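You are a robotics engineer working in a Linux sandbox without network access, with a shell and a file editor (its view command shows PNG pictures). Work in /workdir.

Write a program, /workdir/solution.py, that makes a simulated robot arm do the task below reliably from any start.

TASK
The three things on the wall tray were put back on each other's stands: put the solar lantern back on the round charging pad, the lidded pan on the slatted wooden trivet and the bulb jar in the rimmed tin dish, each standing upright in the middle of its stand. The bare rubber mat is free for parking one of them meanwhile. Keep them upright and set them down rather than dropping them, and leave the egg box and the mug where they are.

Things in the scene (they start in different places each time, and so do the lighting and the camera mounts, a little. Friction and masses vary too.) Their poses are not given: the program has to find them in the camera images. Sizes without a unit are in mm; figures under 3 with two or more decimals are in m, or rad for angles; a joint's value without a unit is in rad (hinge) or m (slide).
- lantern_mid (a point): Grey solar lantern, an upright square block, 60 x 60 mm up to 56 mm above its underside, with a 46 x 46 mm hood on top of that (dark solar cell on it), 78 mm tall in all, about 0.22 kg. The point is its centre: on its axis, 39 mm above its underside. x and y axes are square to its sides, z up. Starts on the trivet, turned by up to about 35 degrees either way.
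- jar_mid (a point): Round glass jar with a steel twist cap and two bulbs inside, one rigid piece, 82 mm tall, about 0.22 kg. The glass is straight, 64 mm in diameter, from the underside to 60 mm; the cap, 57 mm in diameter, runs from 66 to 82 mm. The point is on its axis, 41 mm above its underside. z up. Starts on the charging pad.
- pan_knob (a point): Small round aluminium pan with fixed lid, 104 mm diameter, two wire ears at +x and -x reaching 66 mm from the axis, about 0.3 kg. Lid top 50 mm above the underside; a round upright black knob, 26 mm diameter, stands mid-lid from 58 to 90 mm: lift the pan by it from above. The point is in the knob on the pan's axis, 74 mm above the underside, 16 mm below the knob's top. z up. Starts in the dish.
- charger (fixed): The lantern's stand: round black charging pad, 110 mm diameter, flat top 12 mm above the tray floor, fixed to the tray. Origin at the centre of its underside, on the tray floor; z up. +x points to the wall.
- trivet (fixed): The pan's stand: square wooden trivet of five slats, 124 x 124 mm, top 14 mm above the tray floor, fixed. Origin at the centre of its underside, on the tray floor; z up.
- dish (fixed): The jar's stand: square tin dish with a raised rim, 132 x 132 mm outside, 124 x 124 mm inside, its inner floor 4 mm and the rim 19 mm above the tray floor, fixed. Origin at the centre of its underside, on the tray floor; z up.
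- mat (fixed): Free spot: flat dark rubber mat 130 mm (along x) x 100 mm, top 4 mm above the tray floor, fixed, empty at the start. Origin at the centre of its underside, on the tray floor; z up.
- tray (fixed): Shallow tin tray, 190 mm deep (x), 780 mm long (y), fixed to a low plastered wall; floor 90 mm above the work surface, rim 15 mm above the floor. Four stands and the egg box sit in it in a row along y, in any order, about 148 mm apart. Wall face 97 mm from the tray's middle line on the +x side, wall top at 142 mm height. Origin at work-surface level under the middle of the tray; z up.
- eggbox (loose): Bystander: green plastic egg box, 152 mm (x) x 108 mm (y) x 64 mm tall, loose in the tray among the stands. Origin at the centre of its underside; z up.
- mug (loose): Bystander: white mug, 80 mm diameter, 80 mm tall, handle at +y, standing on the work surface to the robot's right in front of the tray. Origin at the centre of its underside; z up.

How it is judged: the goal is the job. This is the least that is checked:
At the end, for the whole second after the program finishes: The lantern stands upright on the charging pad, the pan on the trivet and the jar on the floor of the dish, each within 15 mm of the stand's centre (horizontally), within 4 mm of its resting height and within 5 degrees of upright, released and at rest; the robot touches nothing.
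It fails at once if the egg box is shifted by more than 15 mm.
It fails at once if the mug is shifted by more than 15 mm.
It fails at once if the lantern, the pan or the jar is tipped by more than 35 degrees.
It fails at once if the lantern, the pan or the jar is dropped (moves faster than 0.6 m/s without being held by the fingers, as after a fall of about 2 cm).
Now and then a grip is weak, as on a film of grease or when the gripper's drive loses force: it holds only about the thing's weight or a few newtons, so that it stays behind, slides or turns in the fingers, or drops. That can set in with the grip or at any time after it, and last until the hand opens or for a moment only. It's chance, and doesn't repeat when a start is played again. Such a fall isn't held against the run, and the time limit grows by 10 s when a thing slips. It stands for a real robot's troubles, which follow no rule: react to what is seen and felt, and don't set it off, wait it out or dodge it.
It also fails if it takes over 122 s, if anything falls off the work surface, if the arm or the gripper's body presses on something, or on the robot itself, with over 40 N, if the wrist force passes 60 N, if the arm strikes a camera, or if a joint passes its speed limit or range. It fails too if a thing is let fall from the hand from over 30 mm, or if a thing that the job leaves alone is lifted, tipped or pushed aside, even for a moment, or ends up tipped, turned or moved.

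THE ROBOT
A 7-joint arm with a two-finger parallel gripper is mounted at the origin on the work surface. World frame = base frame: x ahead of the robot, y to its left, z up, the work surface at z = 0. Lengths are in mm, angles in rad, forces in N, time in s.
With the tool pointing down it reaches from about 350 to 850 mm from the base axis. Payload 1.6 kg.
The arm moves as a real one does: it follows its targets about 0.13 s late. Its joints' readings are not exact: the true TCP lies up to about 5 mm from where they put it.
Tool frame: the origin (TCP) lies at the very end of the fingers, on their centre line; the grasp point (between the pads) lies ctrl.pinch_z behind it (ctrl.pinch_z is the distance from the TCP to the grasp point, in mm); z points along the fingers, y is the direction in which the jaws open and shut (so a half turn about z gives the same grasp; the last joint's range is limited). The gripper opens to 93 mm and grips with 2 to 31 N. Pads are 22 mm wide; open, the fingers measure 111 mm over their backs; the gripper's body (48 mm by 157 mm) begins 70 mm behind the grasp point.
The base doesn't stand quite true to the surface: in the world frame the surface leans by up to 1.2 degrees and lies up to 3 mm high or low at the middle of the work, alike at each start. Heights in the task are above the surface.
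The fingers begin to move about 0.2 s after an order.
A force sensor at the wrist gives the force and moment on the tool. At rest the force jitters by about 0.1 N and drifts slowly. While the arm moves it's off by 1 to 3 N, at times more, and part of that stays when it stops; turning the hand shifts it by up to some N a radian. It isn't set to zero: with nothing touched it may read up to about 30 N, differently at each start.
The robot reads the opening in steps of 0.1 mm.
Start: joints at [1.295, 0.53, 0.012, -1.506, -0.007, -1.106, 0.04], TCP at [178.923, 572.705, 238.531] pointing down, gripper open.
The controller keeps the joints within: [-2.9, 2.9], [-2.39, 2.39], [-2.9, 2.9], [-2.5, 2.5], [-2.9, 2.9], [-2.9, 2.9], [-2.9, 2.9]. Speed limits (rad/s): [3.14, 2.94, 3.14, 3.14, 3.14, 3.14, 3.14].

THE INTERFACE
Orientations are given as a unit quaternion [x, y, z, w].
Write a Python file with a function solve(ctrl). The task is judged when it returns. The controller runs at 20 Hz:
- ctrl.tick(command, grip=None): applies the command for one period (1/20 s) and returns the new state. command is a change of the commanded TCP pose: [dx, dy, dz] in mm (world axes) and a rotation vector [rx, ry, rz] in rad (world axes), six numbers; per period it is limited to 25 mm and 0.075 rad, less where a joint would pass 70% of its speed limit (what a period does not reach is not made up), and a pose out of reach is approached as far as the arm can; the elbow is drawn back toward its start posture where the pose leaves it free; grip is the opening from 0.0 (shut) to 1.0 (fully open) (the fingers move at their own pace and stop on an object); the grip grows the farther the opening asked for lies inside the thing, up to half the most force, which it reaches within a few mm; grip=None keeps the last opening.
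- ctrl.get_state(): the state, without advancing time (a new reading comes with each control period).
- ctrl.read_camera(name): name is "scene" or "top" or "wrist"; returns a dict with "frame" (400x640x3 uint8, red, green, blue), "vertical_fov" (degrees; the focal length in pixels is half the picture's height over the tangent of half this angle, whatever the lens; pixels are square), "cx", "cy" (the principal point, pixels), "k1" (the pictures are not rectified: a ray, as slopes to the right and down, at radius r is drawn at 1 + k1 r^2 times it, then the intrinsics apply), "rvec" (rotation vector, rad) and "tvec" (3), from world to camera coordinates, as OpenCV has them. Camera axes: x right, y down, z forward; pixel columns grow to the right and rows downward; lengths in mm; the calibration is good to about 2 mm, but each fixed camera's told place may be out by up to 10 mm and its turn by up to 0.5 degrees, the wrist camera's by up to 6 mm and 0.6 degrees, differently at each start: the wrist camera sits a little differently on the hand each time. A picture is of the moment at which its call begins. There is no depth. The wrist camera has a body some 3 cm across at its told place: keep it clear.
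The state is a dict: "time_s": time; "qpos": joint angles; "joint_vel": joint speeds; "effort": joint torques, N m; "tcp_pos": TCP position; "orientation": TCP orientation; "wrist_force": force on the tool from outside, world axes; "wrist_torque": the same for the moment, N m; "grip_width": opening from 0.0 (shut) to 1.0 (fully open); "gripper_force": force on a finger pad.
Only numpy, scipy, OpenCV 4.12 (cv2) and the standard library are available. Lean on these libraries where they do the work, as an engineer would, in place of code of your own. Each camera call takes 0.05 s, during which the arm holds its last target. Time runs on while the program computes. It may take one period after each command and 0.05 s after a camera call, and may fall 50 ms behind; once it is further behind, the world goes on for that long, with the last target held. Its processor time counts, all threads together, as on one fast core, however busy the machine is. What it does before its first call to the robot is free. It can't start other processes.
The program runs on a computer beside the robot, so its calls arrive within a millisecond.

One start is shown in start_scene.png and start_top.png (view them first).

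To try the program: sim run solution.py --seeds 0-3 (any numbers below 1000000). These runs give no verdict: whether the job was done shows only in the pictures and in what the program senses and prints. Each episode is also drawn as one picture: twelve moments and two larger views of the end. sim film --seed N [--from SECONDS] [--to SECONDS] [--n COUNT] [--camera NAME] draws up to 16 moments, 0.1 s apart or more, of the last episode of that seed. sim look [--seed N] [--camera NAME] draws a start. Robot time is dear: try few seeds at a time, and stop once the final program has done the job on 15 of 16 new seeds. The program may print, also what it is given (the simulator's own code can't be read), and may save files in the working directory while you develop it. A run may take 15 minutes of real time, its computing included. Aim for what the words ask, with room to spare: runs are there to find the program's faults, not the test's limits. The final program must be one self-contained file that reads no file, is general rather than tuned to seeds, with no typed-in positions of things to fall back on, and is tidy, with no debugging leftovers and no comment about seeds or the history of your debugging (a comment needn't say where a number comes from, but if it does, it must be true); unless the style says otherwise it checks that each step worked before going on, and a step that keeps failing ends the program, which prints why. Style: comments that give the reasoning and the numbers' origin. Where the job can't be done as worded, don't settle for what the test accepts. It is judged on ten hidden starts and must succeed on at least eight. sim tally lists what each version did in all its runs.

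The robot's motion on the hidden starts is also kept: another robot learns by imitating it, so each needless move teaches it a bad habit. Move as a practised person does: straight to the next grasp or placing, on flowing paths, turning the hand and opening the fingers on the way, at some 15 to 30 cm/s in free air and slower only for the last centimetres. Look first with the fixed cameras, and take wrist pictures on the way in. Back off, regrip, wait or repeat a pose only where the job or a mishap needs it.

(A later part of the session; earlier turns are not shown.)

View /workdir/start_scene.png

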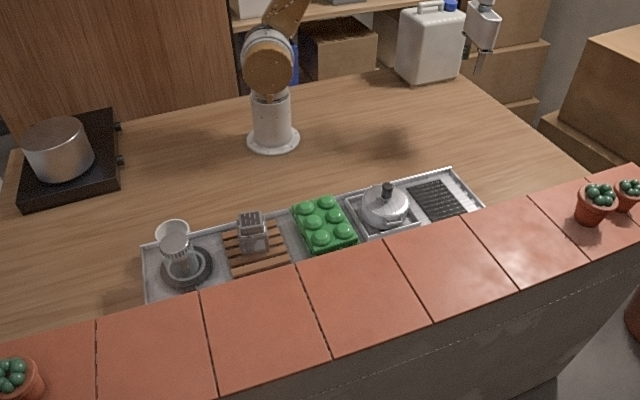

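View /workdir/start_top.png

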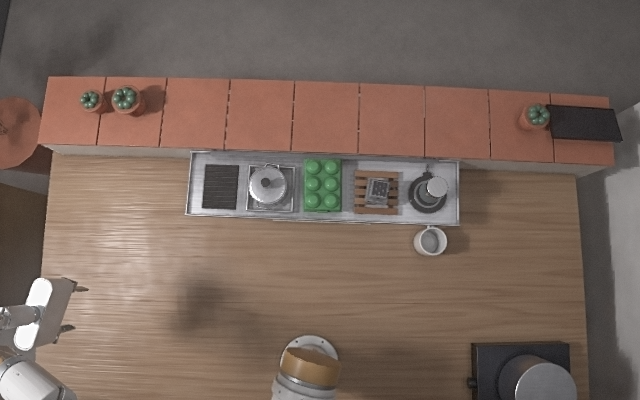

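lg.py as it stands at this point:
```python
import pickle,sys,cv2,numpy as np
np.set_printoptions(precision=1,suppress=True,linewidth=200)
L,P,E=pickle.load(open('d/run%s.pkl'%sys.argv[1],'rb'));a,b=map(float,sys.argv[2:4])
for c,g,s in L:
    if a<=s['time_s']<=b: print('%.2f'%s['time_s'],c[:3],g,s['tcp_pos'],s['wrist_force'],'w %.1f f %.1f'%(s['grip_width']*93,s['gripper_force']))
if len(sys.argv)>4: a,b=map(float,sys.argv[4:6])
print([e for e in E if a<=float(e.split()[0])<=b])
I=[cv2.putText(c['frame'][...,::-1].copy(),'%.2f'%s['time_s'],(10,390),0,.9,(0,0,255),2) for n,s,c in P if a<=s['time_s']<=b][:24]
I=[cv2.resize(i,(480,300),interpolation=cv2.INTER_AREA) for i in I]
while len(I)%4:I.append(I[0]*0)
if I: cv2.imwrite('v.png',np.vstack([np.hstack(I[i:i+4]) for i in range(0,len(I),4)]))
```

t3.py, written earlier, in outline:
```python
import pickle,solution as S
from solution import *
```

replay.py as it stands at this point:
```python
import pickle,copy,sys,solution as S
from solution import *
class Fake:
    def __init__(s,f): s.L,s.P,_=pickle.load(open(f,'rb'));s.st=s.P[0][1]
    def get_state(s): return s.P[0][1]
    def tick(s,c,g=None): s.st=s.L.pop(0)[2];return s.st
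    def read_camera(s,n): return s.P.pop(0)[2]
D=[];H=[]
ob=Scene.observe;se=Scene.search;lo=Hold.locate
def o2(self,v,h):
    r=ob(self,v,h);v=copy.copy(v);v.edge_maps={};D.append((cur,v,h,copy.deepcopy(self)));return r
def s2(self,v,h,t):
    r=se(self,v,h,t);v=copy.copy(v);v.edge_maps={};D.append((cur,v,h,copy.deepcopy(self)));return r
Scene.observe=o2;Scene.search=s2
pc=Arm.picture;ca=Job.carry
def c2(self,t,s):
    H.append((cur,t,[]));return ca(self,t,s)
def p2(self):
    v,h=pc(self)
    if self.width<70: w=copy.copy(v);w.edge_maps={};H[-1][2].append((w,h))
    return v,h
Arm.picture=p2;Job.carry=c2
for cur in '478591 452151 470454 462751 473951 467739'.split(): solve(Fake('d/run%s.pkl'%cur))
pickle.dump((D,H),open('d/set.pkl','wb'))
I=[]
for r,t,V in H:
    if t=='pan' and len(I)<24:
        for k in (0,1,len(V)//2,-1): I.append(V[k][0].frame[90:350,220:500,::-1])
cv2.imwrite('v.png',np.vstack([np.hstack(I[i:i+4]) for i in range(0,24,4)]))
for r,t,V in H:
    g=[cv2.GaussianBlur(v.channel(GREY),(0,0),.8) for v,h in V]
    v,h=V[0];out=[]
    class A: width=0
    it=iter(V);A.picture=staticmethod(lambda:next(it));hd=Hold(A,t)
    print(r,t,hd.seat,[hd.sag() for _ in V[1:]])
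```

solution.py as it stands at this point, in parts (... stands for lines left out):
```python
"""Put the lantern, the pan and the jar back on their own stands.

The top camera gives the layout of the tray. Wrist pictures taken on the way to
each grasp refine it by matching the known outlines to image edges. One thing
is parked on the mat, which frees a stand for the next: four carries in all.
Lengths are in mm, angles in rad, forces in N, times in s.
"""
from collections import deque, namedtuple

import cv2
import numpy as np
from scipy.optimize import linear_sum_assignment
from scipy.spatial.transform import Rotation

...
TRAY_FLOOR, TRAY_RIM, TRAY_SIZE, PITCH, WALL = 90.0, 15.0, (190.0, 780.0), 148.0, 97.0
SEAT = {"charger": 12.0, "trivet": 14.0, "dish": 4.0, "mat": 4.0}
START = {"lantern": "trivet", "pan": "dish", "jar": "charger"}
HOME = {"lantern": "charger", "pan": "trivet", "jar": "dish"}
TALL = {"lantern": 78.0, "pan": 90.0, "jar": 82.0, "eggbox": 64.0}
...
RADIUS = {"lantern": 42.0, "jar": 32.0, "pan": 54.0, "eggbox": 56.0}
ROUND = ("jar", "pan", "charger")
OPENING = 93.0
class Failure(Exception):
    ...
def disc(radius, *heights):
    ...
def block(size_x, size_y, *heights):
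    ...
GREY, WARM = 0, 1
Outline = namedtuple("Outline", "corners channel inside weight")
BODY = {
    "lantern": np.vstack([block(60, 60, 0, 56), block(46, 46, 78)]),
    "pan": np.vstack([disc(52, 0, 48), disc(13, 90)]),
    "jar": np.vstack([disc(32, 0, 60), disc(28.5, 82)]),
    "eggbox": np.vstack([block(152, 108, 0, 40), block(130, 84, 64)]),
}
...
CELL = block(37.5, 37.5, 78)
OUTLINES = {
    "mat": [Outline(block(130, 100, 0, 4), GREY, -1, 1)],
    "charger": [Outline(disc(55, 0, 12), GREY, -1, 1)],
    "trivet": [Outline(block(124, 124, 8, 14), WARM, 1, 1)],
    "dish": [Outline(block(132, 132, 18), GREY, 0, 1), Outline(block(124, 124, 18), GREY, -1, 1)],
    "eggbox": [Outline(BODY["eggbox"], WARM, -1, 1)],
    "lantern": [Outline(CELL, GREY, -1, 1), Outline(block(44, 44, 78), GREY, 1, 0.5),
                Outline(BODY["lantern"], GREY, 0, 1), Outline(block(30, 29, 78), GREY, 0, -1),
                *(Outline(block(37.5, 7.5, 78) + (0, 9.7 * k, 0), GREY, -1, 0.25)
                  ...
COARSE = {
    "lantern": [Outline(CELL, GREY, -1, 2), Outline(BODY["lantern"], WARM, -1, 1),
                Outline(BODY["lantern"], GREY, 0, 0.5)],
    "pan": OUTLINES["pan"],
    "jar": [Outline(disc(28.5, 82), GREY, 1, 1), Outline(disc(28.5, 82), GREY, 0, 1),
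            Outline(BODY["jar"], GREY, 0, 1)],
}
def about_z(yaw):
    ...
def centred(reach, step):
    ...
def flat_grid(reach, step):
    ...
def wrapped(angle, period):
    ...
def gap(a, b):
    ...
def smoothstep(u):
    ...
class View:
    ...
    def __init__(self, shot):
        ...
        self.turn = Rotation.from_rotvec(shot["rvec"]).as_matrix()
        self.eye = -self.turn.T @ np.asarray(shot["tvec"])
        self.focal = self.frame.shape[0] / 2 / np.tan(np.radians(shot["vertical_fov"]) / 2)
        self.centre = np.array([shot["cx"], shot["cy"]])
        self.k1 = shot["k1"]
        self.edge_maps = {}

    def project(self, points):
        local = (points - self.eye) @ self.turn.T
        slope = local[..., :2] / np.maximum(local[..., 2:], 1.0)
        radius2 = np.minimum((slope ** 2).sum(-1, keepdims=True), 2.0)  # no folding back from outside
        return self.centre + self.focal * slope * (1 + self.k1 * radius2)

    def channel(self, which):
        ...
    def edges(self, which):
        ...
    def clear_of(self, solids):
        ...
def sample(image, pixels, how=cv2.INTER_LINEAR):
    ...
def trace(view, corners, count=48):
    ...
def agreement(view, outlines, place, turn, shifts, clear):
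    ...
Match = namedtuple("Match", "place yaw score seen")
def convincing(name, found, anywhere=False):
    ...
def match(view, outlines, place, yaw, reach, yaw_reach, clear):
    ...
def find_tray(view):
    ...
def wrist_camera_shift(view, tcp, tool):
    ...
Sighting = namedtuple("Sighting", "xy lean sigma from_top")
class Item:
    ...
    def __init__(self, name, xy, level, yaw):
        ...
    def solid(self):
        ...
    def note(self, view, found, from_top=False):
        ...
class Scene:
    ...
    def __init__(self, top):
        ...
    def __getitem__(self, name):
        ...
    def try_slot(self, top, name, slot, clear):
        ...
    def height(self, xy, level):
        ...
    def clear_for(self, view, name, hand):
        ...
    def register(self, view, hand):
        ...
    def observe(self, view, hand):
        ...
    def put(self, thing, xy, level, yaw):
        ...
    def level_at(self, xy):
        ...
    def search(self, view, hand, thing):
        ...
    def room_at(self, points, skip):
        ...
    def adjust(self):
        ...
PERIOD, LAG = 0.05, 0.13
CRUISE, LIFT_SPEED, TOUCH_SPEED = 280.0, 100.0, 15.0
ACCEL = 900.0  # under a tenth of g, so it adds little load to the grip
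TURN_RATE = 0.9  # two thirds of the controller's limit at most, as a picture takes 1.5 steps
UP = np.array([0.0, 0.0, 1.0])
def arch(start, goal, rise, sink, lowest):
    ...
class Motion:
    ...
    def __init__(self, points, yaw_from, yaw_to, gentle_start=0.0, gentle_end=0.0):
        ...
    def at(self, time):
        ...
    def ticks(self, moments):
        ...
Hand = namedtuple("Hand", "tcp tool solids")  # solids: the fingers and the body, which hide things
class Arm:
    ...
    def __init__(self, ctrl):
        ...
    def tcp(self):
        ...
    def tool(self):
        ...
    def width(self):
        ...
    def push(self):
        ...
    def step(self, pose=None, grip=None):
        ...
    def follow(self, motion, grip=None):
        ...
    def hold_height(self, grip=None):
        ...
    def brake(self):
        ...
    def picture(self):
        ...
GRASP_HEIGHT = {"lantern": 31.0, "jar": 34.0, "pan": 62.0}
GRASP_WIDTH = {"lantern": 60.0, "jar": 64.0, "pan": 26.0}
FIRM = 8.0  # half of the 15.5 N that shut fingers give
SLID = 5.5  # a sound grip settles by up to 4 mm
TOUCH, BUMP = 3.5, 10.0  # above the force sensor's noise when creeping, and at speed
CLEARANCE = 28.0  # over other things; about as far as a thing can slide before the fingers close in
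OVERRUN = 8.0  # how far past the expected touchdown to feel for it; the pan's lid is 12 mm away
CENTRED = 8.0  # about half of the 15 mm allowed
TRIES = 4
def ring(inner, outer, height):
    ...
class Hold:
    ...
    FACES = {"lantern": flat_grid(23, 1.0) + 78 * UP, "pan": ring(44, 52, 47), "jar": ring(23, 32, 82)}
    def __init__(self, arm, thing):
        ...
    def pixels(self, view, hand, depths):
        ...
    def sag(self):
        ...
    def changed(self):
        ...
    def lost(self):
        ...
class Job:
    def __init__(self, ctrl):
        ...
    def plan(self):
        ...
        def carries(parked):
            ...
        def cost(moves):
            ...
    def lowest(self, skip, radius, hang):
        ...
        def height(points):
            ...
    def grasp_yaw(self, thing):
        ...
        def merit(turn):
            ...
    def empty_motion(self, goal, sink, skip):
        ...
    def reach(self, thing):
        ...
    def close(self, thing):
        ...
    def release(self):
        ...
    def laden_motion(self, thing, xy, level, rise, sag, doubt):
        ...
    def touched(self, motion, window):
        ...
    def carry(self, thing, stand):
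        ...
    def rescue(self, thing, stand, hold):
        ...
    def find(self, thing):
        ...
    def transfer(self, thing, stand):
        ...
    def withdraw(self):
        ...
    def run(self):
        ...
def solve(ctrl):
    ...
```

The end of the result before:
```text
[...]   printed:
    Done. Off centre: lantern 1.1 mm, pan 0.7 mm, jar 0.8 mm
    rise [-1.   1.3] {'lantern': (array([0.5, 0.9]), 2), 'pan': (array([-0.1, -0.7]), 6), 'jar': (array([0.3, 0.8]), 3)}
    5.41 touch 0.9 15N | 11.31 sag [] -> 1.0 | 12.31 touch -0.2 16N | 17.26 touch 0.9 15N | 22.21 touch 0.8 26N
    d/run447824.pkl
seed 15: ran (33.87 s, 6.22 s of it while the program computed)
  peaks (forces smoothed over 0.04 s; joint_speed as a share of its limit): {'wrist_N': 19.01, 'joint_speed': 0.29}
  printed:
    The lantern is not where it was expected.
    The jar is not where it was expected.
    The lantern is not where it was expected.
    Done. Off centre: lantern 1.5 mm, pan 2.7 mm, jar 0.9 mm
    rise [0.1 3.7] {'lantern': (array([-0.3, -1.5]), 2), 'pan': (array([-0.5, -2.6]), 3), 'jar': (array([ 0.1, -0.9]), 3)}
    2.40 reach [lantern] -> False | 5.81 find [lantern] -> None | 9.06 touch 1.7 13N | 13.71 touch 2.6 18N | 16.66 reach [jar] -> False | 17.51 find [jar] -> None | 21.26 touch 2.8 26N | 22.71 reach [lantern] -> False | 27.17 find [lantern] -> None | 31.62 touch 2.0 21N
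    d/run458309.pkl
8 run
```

```bash
cd /workdir; python3 lg.py 469125 19.6 20.6 18.4 23.2; cp v.png v3.png;python3 lg.py 463867 26.3 27.1 ; python3 lg.py 463867 13.8 14.4;  python3 lg.py 463867 7.4 8.9 7 21; cp v.png v2.png; python3 lg.py 458309 0 0 0 6; cp v.png a.png; python3 lg.py 458309 0 0 14 18; cp v.png b.png;python3 lg.py 458309 0 0 21.5 28; python3 -c "
import cv2,numpy as np
cv2.imwrite('v.png',np.vstack([cv2.imread(f+'.png') for f in 'abv']))"
```

View /workdir/v.png

View /workdir/v2.png

```text
19.62 [  2.1 -20.8   0. ] None [517.1  -5.  245.3] [-2.3  4.   7. ] w 25.5 f 15.5
19.67 [  1.4 -13.9   0. ] None [517.6 -15.5 245.8] [0.7 5.2 2.7] w 25.5 f 15.5
19.72 [  1.4 -13.9   0. ] None [518.4 -28.1 245.5] [-1.4  5.2  7. ] w 25.5 f 15.5
19.77 [  1.4 -13.9   0. ] None [519.5 -42.3 245.2] [-1.4  2.7  5.5] w 25.5 f 15.5
19.82 [  1.4 -13.9   0. ] None [520.9 -57.  244.9] [-1.5  2.8  6. ] w 25.5 f 15.5
19.87 [  1.4 -13.9   0. ] None [522.3 -71.4 244.8] [-0.7  3.2  5.7] w 25.5 f 15.5
19.92 [  1.4 -13.9   0. ] None [523.7 -85.5 244.7] [-0.7  3.4  5.9] w 25.5 f 15.5
19.97 [  2.1 -20.9   0. ] None [525.  -99.5 244.7] [-1.1  3.   5.8] w 25.5 f 15.5
20.07 [  1.7 -16.7   0. ] None [ 528.2 -128.7  244.8] [-0.7  2.5  6.7] w 25.5 f 15.5
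20.12 [  1.2 -12.5   0. ] None [ 529.1 -140.4  244.6] [-0.4  3.5  5.9] w 25.5 f 15.5
20.17 [ 0.8 -8.4  0. ] None [ 529.8 -152.1  244.5] [-1.6  3.4  4.8] w 25.5 f 15.5
20.22 [ 0.4 -4.2  0. ] None [ 530.9 -163.9  244.6] [-0.6  2.7  4.8] w 25.5 f 15.5
20.27 [0. 0. 0.] None [ 532.  -173.8  244.5] [-0.5  1.2  6.3] w 25.5 f 15.5
20.37 [ 0.  -0.   1.1] None [ 532.6 -182.7  243.6] [-0.4  1.6  5.4] w 25.5 f 15.5
20.42 [ 0.1 -0.6  3.3] None [ 532.4 -182.7  243.4] [-1.2  2.7  4.9] w 25.5 f 15.5
20.47 [ 0.2 -2.5  2.5] None [ 532.1 -181.9  244. ] [-1.6  3.7  4.1] w 25.5 f 15.5
20.52 [ 0.5 -4.8  0.1] None [ 532.3 -181.8  245.9] [-1.7  3.9  4.5] w 25.5 f 15.5
20.57 [ 0.7 -7.1  0. ] None [ 533.3 -183.5  248.3] [-1.3  4.2  5.6] w 25.5 f 15.5
["18.77 close ['pan'] -> True", '19.17 sag [] -> 0.0', '19.57 sag [] -> 0.0', '20.02 sag [] -> 7.0', '20.32 sag [] -> 7.0', '21.92 touch 1.4 10N', "22.22 rescue ['pan', 'trivet'] -> None", "22.22 carry ['pan', 'trivet'] -> False", "23.12 search ['pan'] -> True", "23.12 find ['pan'] -> None"]
26.34 [0. 0. 0.] 0.0 [514.1 137.2 155.5] [-8.1  6.8 -8.2] w 25.5 f 15.5
26.44 [0.  0.  1.1] None [514.1 137.1 155.5] [-10.1   6.9  -2.7] w 25.5 f 15.5
26.49 [0.  0.  3.4] None [514.1 137.1 155.5] [-8.6  6.7 -6.8] w 25.5 f 15.5
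26.54 [0.  0.  4.9] None [513.7 136.8 155.8] [-8.5  5.8 -8. ] w 25.5 f 15.5
26.59 [0. 0. 5.] None [512.8 136.4 157.3] [-9.   6.  -8.3] w 25.5 f 15.5
26.64 [0. 0. 5.] None [512.7 136.3 160.7] [-9.1  5.8 -7.2] w 25.5 f 15.5
26.69 [-0.  -0.6  9.8] None [513.1 136.3 165.7] [-9.2  5.5 -8.5] w 25.5 f 15.5
26.79 [-0.  -0.4  6.5] None [514.  136.2 178.8] [-8.2  5.6 -7.4] w 25.2 f 15.5
26.84 [-0.  -0.2  3.3] None [514.5 136.2 184.6] [-9.4  5.7 -7.8] w 24.3 f 15.4
26.89 [0. 0. 0.] None [514.8 136.1 189.6] [-9.7  5.8 -5.1] w 8.6 f 0.0
26.94 [0. 0. 0.] 1.0 [515.1 136.1 193.3] [-9.   5.9 -5.6] w 2.9 f 0.0
26.99 [0. 0. 0.] 1.0 [515.2 135.9 195. ] [-8.7  6.  -5.6] w 1.0 f 0.0
27.04 [0. 0. 0.] 1.0 [514.8 135.7 195.2] [-8.9  5.6 -6. ] w 0.5 f 0.0
27.09 [0. 0. 0.] 1.0 [514.4 135.6 194.8] [-8.6  5.6 -6. ] w 0.5 f 0.0
["26.34 close ['pan'] -> True", '26.74 sag [] -> 9.0']
13.84 [ 0.   0.  -5.6] None [538.1 288.4 155.2] [-8.7  5.7 -8.2] w 63.6 f 15.5
13.89 [ 0.   0.  -3.3] None [537.8 288.3 146. ] [-7.9  5.9 -8.6] w 63.6 f 15.5
13.94 [ 0.   0.  -1.2] None [537.7 288.1 139.2] [-8.3  5.8 -8.7] w 63.6 f 15.5
13.99 [ 0.   0.  -0.7] None [537.9 287.9 134.9] [-8.3  5.8 -8.1] w 63.6 f 15.5
14.04 [ 0.   0.  -0.7] None [538.2 287.9 132.8] [-8.8  6.2 -7.7] w 63.6 f 15.5
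14.09 [ 0.   0.  -0.7] None [538.6 288.2 132.1] [-9.   6.1 -7.5] w 63.6 f 15.5
14.14 [ 0.   0.  -0.7] None [539.  288.4 132. ] [-8.9  5.9 -7.6] w 63.6 f 15.5
14.19 [ 0.   0.  -0.7] None [539.2 288.7 131.7] [-8.7  5.6 -7.4] w 63.6 f 15.5
14.24 [ 0.   0.  -0.7] None [539.2 288.8 131.2] [-9.2  6.4 -1.8] w 63.6 f 15.5
14.29 [0.  0.  4.3] 1.0 [539.3 288.8 131.1] [-12.3   5.2  10.3] w 63.6 f 15.5
14.34 [0. 0. 0.] 1.0 [539.4 288.9 131.2] [-9.   6.  -2.7] w 63.6 f 15.5
14.39 [0. 0. 0.] 1.0 [539.  288.8 131.3] [-8.7  5.9 -7.5] w 63.6 f 15.5
['14.24 touch 4.5 6N']
7.42 [0.  0.  1.1] None [ 487.3 -143.   135.1] [-10.1   6.8  -0.6] w 63.6 f 15.5
7.47 [0.  0.  3.4] None [ 487.3 -143.   135.1] [-8.7  6.1 -5.6] w 63.6 f 15.5
7.53 [0.  0.  4.9] None [ 486.8 -142.9  135.5] [-8.4  5.7 -7.4] w 63.6 f 10.5
7.58 [0. 0. 5.] None [ 485.4 -142.6  137.1] [-9.4  6.1 -7.5] w 63.7 f 7.5
7.62 [0.  0.  2.5] None [ 484.6 -142.4  140.3] [-9.7  5.9 -8.1] w 63.6 f 15.5
7.67 [0. 0. 0.] None [ 485.1 -142.6  144.8] [-9.3  6.7 -7. ] w 63.6 f 15.5
7.78 [-0.  -0.  -1.2] None [ 487.2 -143.2  151.4] [-8.5  5.3 -6.5] w 63.6 f 15.5
7.83 [-0.  -0.  -2.5] None [ 487.4 -143.2  152.1] [-8.8  5.7 -7.3] w 63.6 f 15.5
7.88 [-0.  -0.  -1.1] None [ 487.6 -143.1  151.5] [-9.   5.5 -7. ] w 63.6 f 15.5
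7.92 [-0.  -0.  -0.7] None [ 487.7 -143.1  149.8] [-9.2  5.6 -7.6] w 63.6 f 15.5
7.97 [-0.  -0.  -0.7] None [ 487.3 -143.   147.7] [-8.9  6.4 -7.1] w 63.6 f 15.5
8.03 [-0.  -0.  -0.7] None [ 486.8 -142.9  145.9] [-9.   5.5 -7.8] w 63.6 f 15.5
8.07 [-0.  -0.  -0.7] None [ 486.5 -142.9  144.6] [-9.1  5.6 -7.9] w 63.6 f 15.5
8.12 [-0.  -0.  -0.7] None [ 486.4 -142.9  143.7] [-8.6  5.8 -7.6] w 63.6 f 15.5
8.18 [-0.  -0.  -0.7] None [ 486.5 -143.   143. ] [-8.3  5.6 -7.6] w 63.6 f 15.5
8.22 [-0.  -0.  -0.7] None [ 486.6 -143.   142.5] [-8.6  5.7 -7.4] w 63.6 f 15.5
8.28 [-0.  -0.  -0.7] None [ 486.7 -143.   141.9] [-8.5  5.4 -7.4] w 63.6 f 15.5
8.32 [-0.  -0.  -0.7] None [ 486.7 -143.   141.3] [-8.5  5.5 -7.7] w 63.6 f 15.5
8.38 [-0.  -0.  -0.7] None [ 486.7 -143.   140.6] [-9.   5.3 -7.7] w 63.6 f 15.5
8.43 [-0.  -0.  -0.7] None [ 486.6 -143.   139.8] [-9.   6.  -7.4] w 63.6 f 15.5
8.47 [-0.  -0.  -0.7] None [ 486.7 -143.   139. ] [-8.7  5.7 -7.8] w 63.6 f 15.5
8.53 [-0.  -0.  -0.7] None [ 486.6 -143.   138.2] [-8.7  5.7 -7.9] w 63.6 f 15.5
8.57 [-0.  -0.  -0.7] None [ 486.6 -143.   137.4] [-8.9  5.5 -7.8] w 63.6 f 15.5
8.62 [-0.  -0.  -0.7] None [ 486.7 -143.1  137.1] [-11.2   7.2  10.8] w 63.6 f 15.5
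8.68 [0.  0.  2.4] None [ 486.7 -143.   137. ] [-12.8   8.7  14.7] w 63.6 f 15.5
8.72 [0. 0. 0.] 1.0 [ 486.7 -143.1  137. ] [-11.3   7.3   5.3] w 63.6 f 15.5
8.78 [0. 0. 0.] 1.0 [ 486.9 -143.1  137.2] [-9.6  6.2 -3.6] w 63.6 f 15.5
8.82 [0. 0. 0.] 1.0 [ 486.9 -143.1  137.1] [-9.5  6.  -2.5] w 63.6 f 15.5
8.88 [0. 0. 0.] 1.0 [ 486.9 -143.1  137.1] [-9.7  6.1 -2.2] w 63.6 f 15.5
["7.33 close ['jar'] -> True", '7.72 sag [] -> 3.0', '8.62 touch 0.3 18N', "8.93 rescue ['jar', 'dish'] -> None", "8.93 carry ['jar', 'dish'] -> False", "9.99 search ['jar'] -> True", "9.99 find ['jar'] -> None", "10.34 observe [] -> ['lantern', 'pan', 'jar', 'charger', 'trivet', 'mat']", "10.94 reach ['jar'] -> True", "11.29 close ['jar'] -> True", '11.69 sag [] -> 0.0', '12.29 sag [] -> 0.0', '12.84 sag [] -> 0.0', '13.44 sag [] -> 0.0', '14.24 touch 4.5 6N', "14.49 carry ['jar', 'dish'] -> True", "15.09 observe [] -> ['pan', 'dish', 'mat']", "15.24 observe [] -> ['pan', 'jar', 'dish', 'mat']", "15.69 observe [] -> ['pan', 'jar', 'trivet', 'dish', 'mat']", "15.89 observe [] -> ['pan', 'jar', 'charger', 'trivet', 'dish', 'mat']", "16.09 observe [] -> ['pan', 'charger', 'trivet', 'dish', 'mat']", "16.24 reach ['lantern'] -> False", "20.49 search ['lantern'] -> True", "20.49 find ['lantern'] -> None", "20.89 observe [] -> ['lantern', 'pan', 'charger', 'trivet', 'mat']"]
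['0.55 observe [] -> []', '0.75 observe [] -> []', '1.30 observe [] -> []', '1.80 observe [] -> []', "2.00 observe [] -> ['trivet', 'mat']", "2.20 observe [] -> ['trivet', 'mat']", "2.40 reach ['lantern'] -> False", "5.81 search ['lantern'] -> True", "5.81 find ['lantern'] -> None"]
["14.46 observe [] -> ['lantern', 'pan', 'trivet', 'mat']", "15.16 observe [] -> ['trivet', 'dish', 'mat']", "15.66 observe [] -> ['lantern', 'dish', 'mat']", "16.11 observe [] -> ['charger', 'dish']", "16.31 observe [] -> ['charger', 'dish']", "16.51 observe [] -> ['charger']", "16.66 reach ['jar'] -> False", "17.51 search ['jar'] -> True", "17.51 find ['jar'] -> None", "17.91 observe [] -> ['jar', 'charger', 'dish']"]
["21.51 carry ['jar', 'dish'] -> True", "22.11 observe [] -> ['jar', 'dish', 'mat']", "22.36 observe [] -> ['trivet', 'dish', 'mat']", "22.56 observe [] -> ['trivet', 'dish', 'mat']", "22.71 reach ['lantern'] -> False", "27.17 search ['lantern'] -> True", "27.17 find ['lantern'] -> None", "27.52 observe [] -> ['lantern', 'pan', 'jar', 'trivet', 'dish', 'mat']"]
```

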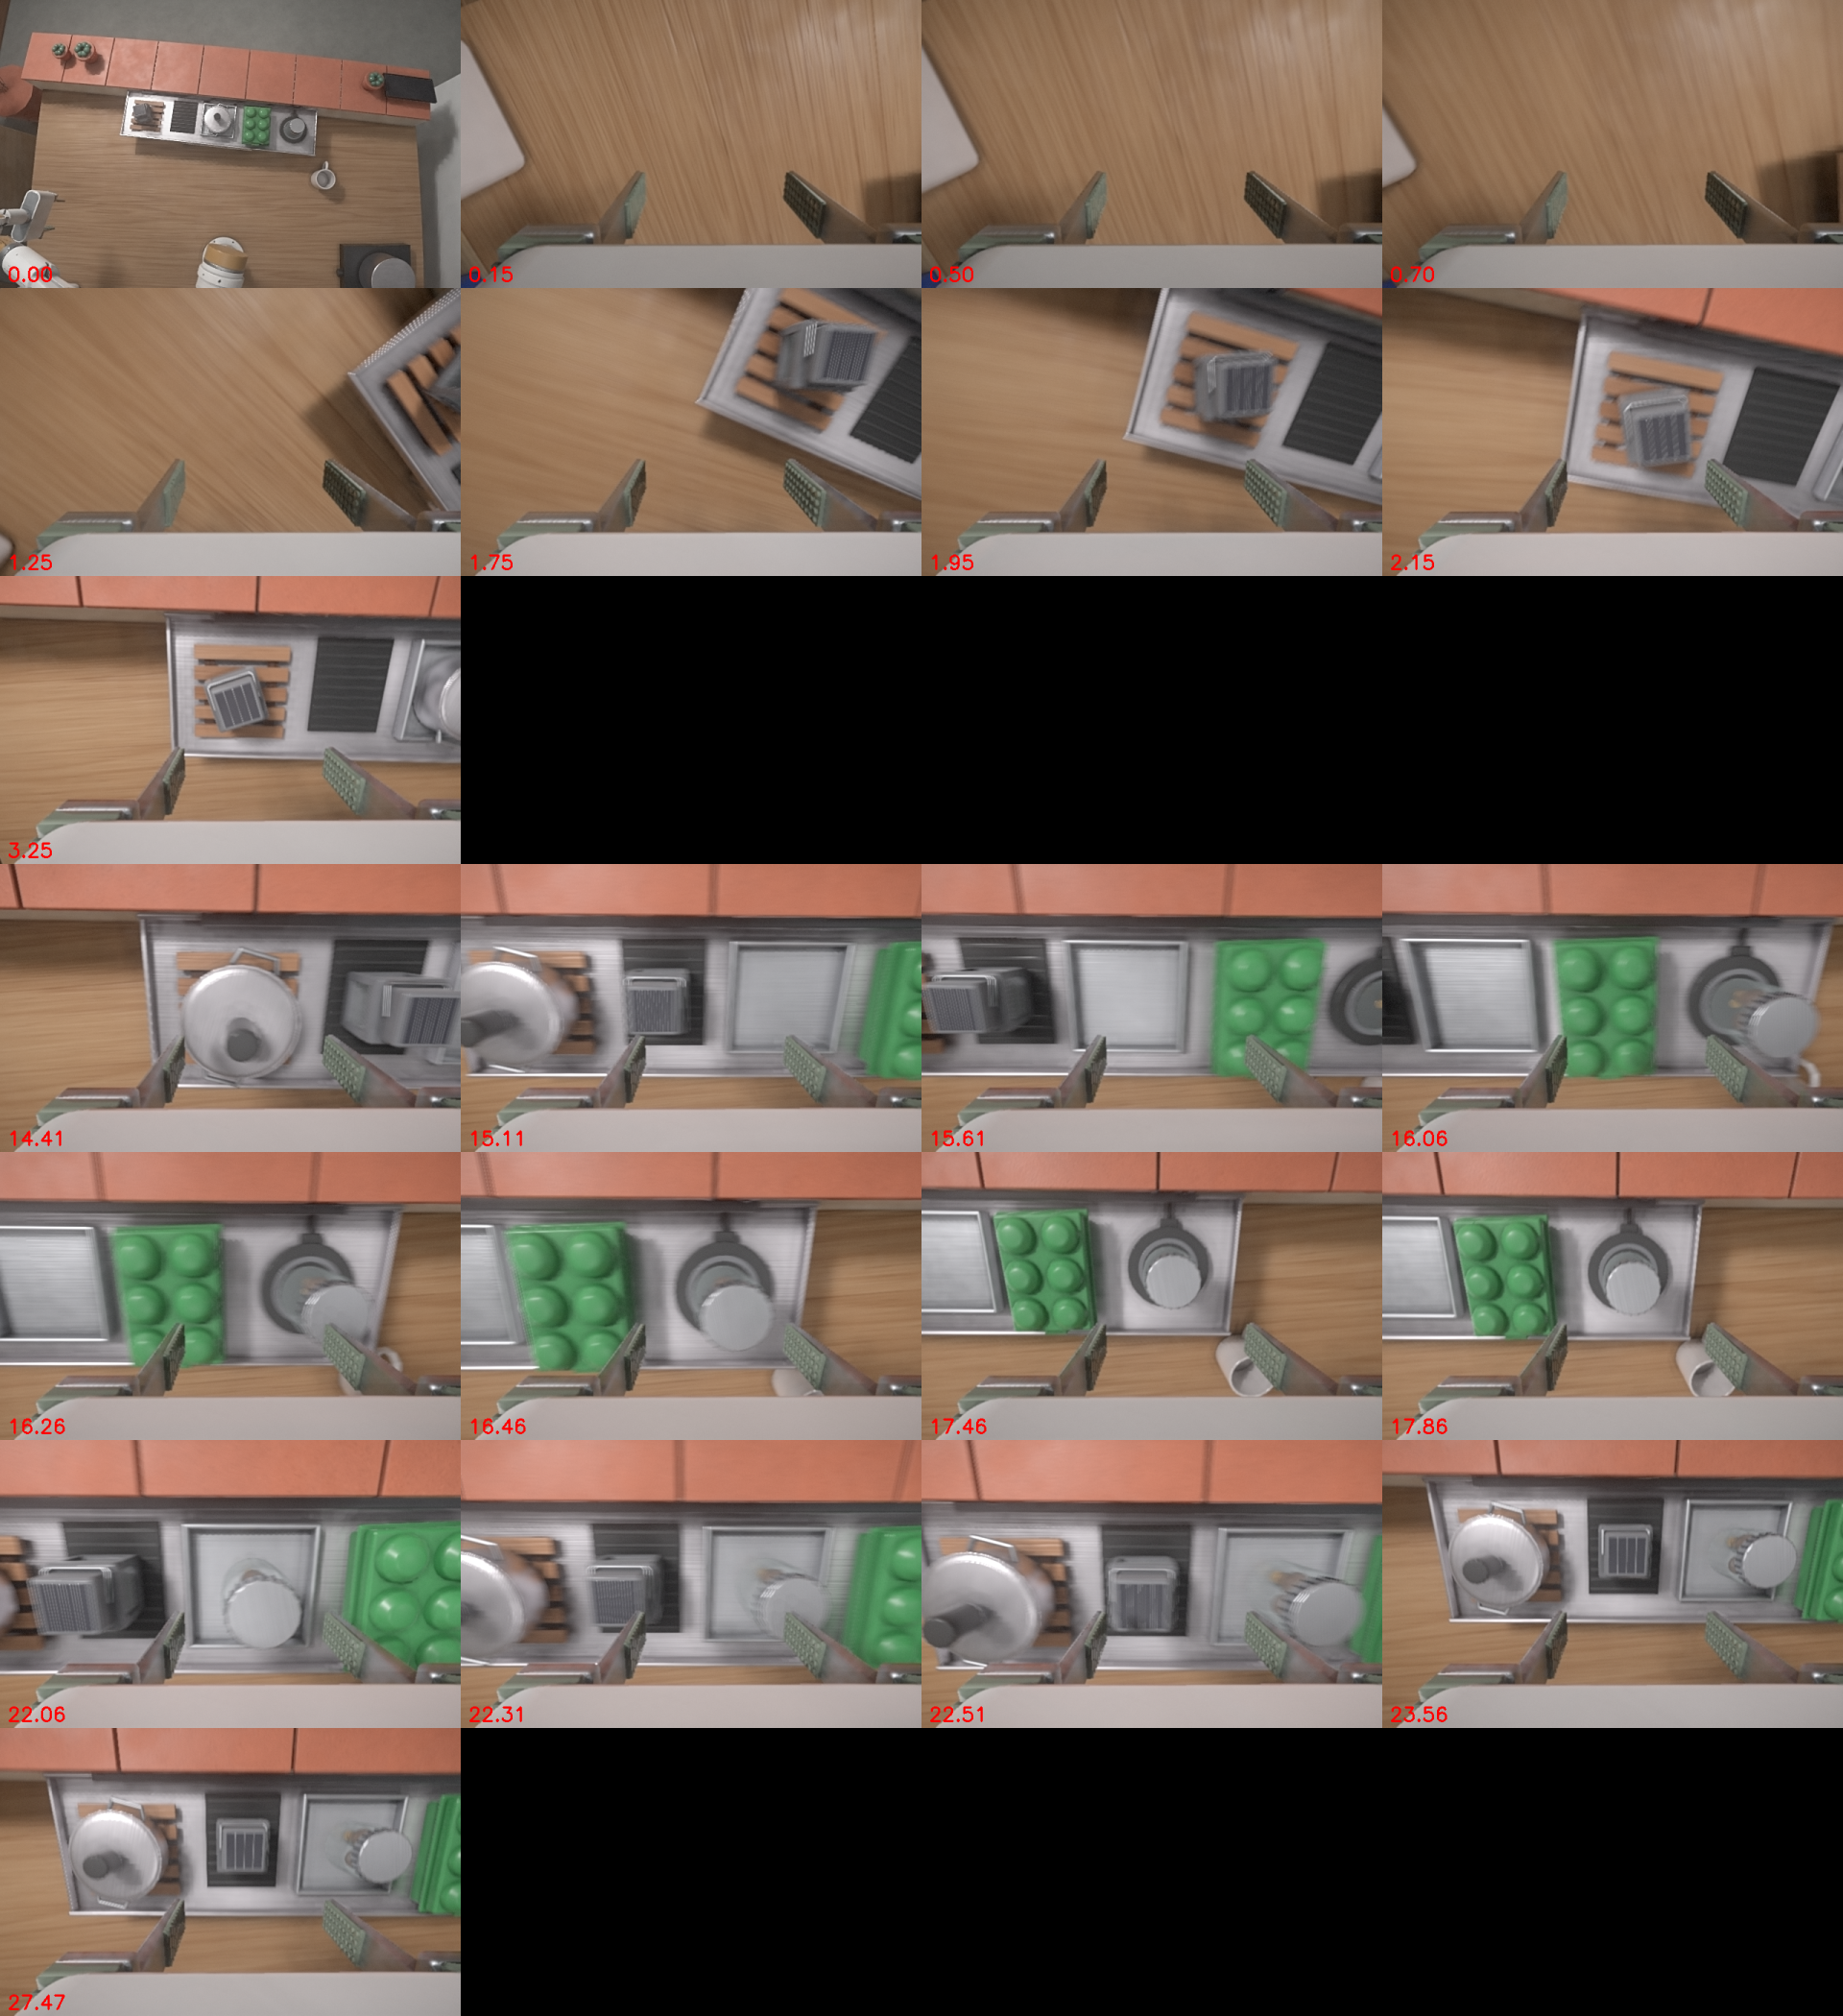

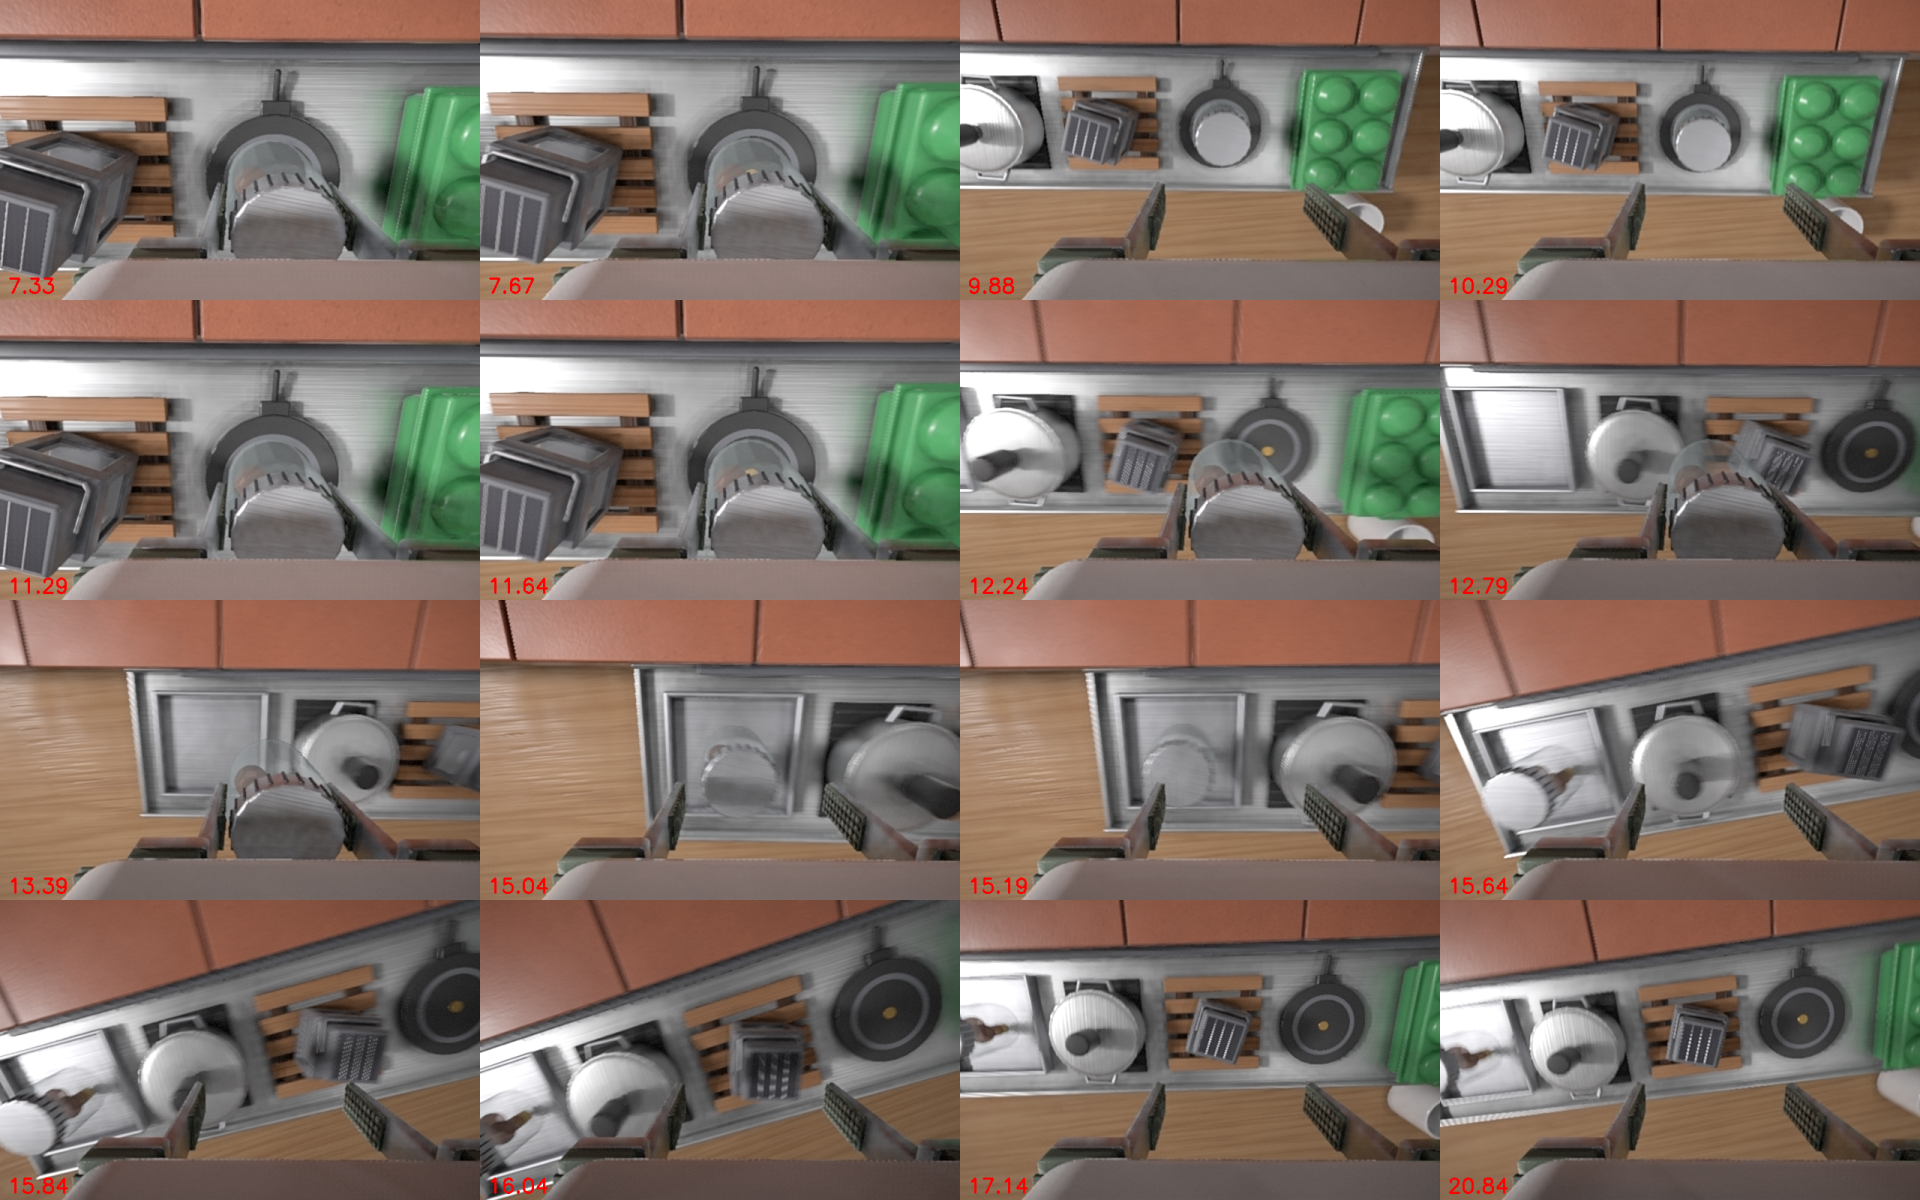

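```bash
cd /workdir; cp d/set.pkl d/set0.pkl; sed -i "s/'478591 452151 470454 462751 473951 467739'/'469125 485250 446868 463867 469823 472096 447824 458309'/; /^I=\[\]/,\$d" replay.py; python3 replay.py | grep -c Done
python3 - <<'E'
s=open('solution.py').read()
s=s.replace('''    def project(self, points):''','''    def reduced(self):
        """The same view with 2.5 times coarser pixels, in which motion blur hardly shows."""
        view = copy.copy(self)
        view.frame = cv2.resize(self.frame, None, fx=0.4, fy=0.4, interpolation=cv2.INTER_AREA)
        view.focal, view.centre, view.edge_maps = 0.4 * self.focal, 0.4 * (self.centre + 0.5) - 0.5, {}
        return view

    def project(self, points):''').replace("from collections","import copy\nfrom collections")
open('solution.py','w').write(s)
E
cat > t8.py <<'E'
from t3 import *
D=D+pickle.load(open('d/set0.pkl','rb'))[0]
for n in START:
    R=[]
    for r,v,h,sc in D:
        it=sc[n];w=v.reduced();yr=.1*(n=='lantern')
        f=match(v,OUTLINES[n],it.place,it.yaw,12,yr,sc.clear_for(v,n,h));g=match(w,COARSE[n],it.place,it.yaw,12,yr,sc.clear_for(w,n,h))
        if sc.registered and f.seen>.5:R.append((convincing(n,f),g.score,gap(g.place,it.place),abs(g.yaw-it.yaw)*57,gap(f.place,it.place),f.seen))
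    R=np.array(R)
    print(n,len(R),'fine err',np.percentile(R[R[:,0]>0,4],[50,95,100]),'coarse',np.percentile(R[:,1],[0,10,50]),np.percentile(R[:,2],[50,90,100]));print(R[R[:,0]==0][:,[1,2,3,5]].T)
for run in sorted({d[0] for d in D}):
    L,P,E=pickle.load(open('d/run%s.pkl'%run,'rb'));T=np.array([l[2]['time_s'] for l in L]);X=np.array([l[2]['tcp_pos'] for l in L]);V=np.gradient(X,T,axis=0)
    A=[];b=[]
    for r,v,h,sc in D:
        if r!=run or not sc.registered:continue
        t=[s['time_s'] for n,s,c in P if np.array_equal(c['frame'][100],v.frame[100])][0];vel=V[np.argmin(abs(T-t))]
        for k,n in enumerate(SEAT):
            it=sc[n];f=match(v,OUTLINES[n],[*it.place[:2],90],it.yaw,10,0,sc.clear_for(v,n,h))
            if f.seen>.65 and f.score>.3:
                ray=f.place-v.eye;ln=ray[:2]/ray[2];ve=vel[:2]-ln*vel[2];row=(v.project(f.place)[1]-200)/400
                A.append(np.c_[np.eye(2,8,2*k),ln,ln*f.place[1]/1000,ve/1000]);b.append(f.place[:2])
    A=np.vstack(A);b=np.concatenate(b);x=np.linalg.lstsq(A,b)[0];y=np.linalg.lstsq(A[:,:-1],b)[0];print(run,'z,slope,ms',x[8:],(A@x-b).std().round(2),y[8:],(A[:,:-1]@y-b).std().round(2))
E
python3 t8.py
```

```text
0
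lantern 98 fine err [ 0.85  6.93 10.22] coarse [0.26 0.38 0.52] [ 0.67  6.64 11.31]
[]
pan 146 fine err [1.08 3.91 6.18] coarse [0.5  0.57 0.67] [0.95 2.55 7.5 ]
[]
jar 122 fine err [0.95 2.16 3.09] coarse [0.22 0.32 0.48] [ 0.95  3.5  15.7 ]
[]
452151 z,slope,ms [ 2.67 -3.81 -0.93] 0.65 [ 2.71 -3.68] 0.66
462751 z,slope,ms [ 0.06 -5.2  -0.32] 0.63 [ 0.07 -5.08] 0.63
467739 z,slope,ms [ 1.83  4.25 -0.04] 0.59 [1.84 4.2 ] 0.59
470454 z,slope,ms [  2.74 -10.96   0.  ] 1.03 [  2.74 -10.96] 1.03
473951 z,slope,ms [  1.59 -10.79   1.43] 0.64 [ 1.53 -9.73] 0.67
478591 z,slope,ms [  2.73 -11.91   5.92] 1.15 [  2.31 -14.68] 1.44
Traceback (most recent call last):
  File "/workdir/replay.py", line 9, in <module>
    ob=Scene.observe;se=Scene.search;lo=Hold.locate
                                        ^^^^^^^^^^^
AttributeError: type object 'Hold' has no attribute 'locate'
```

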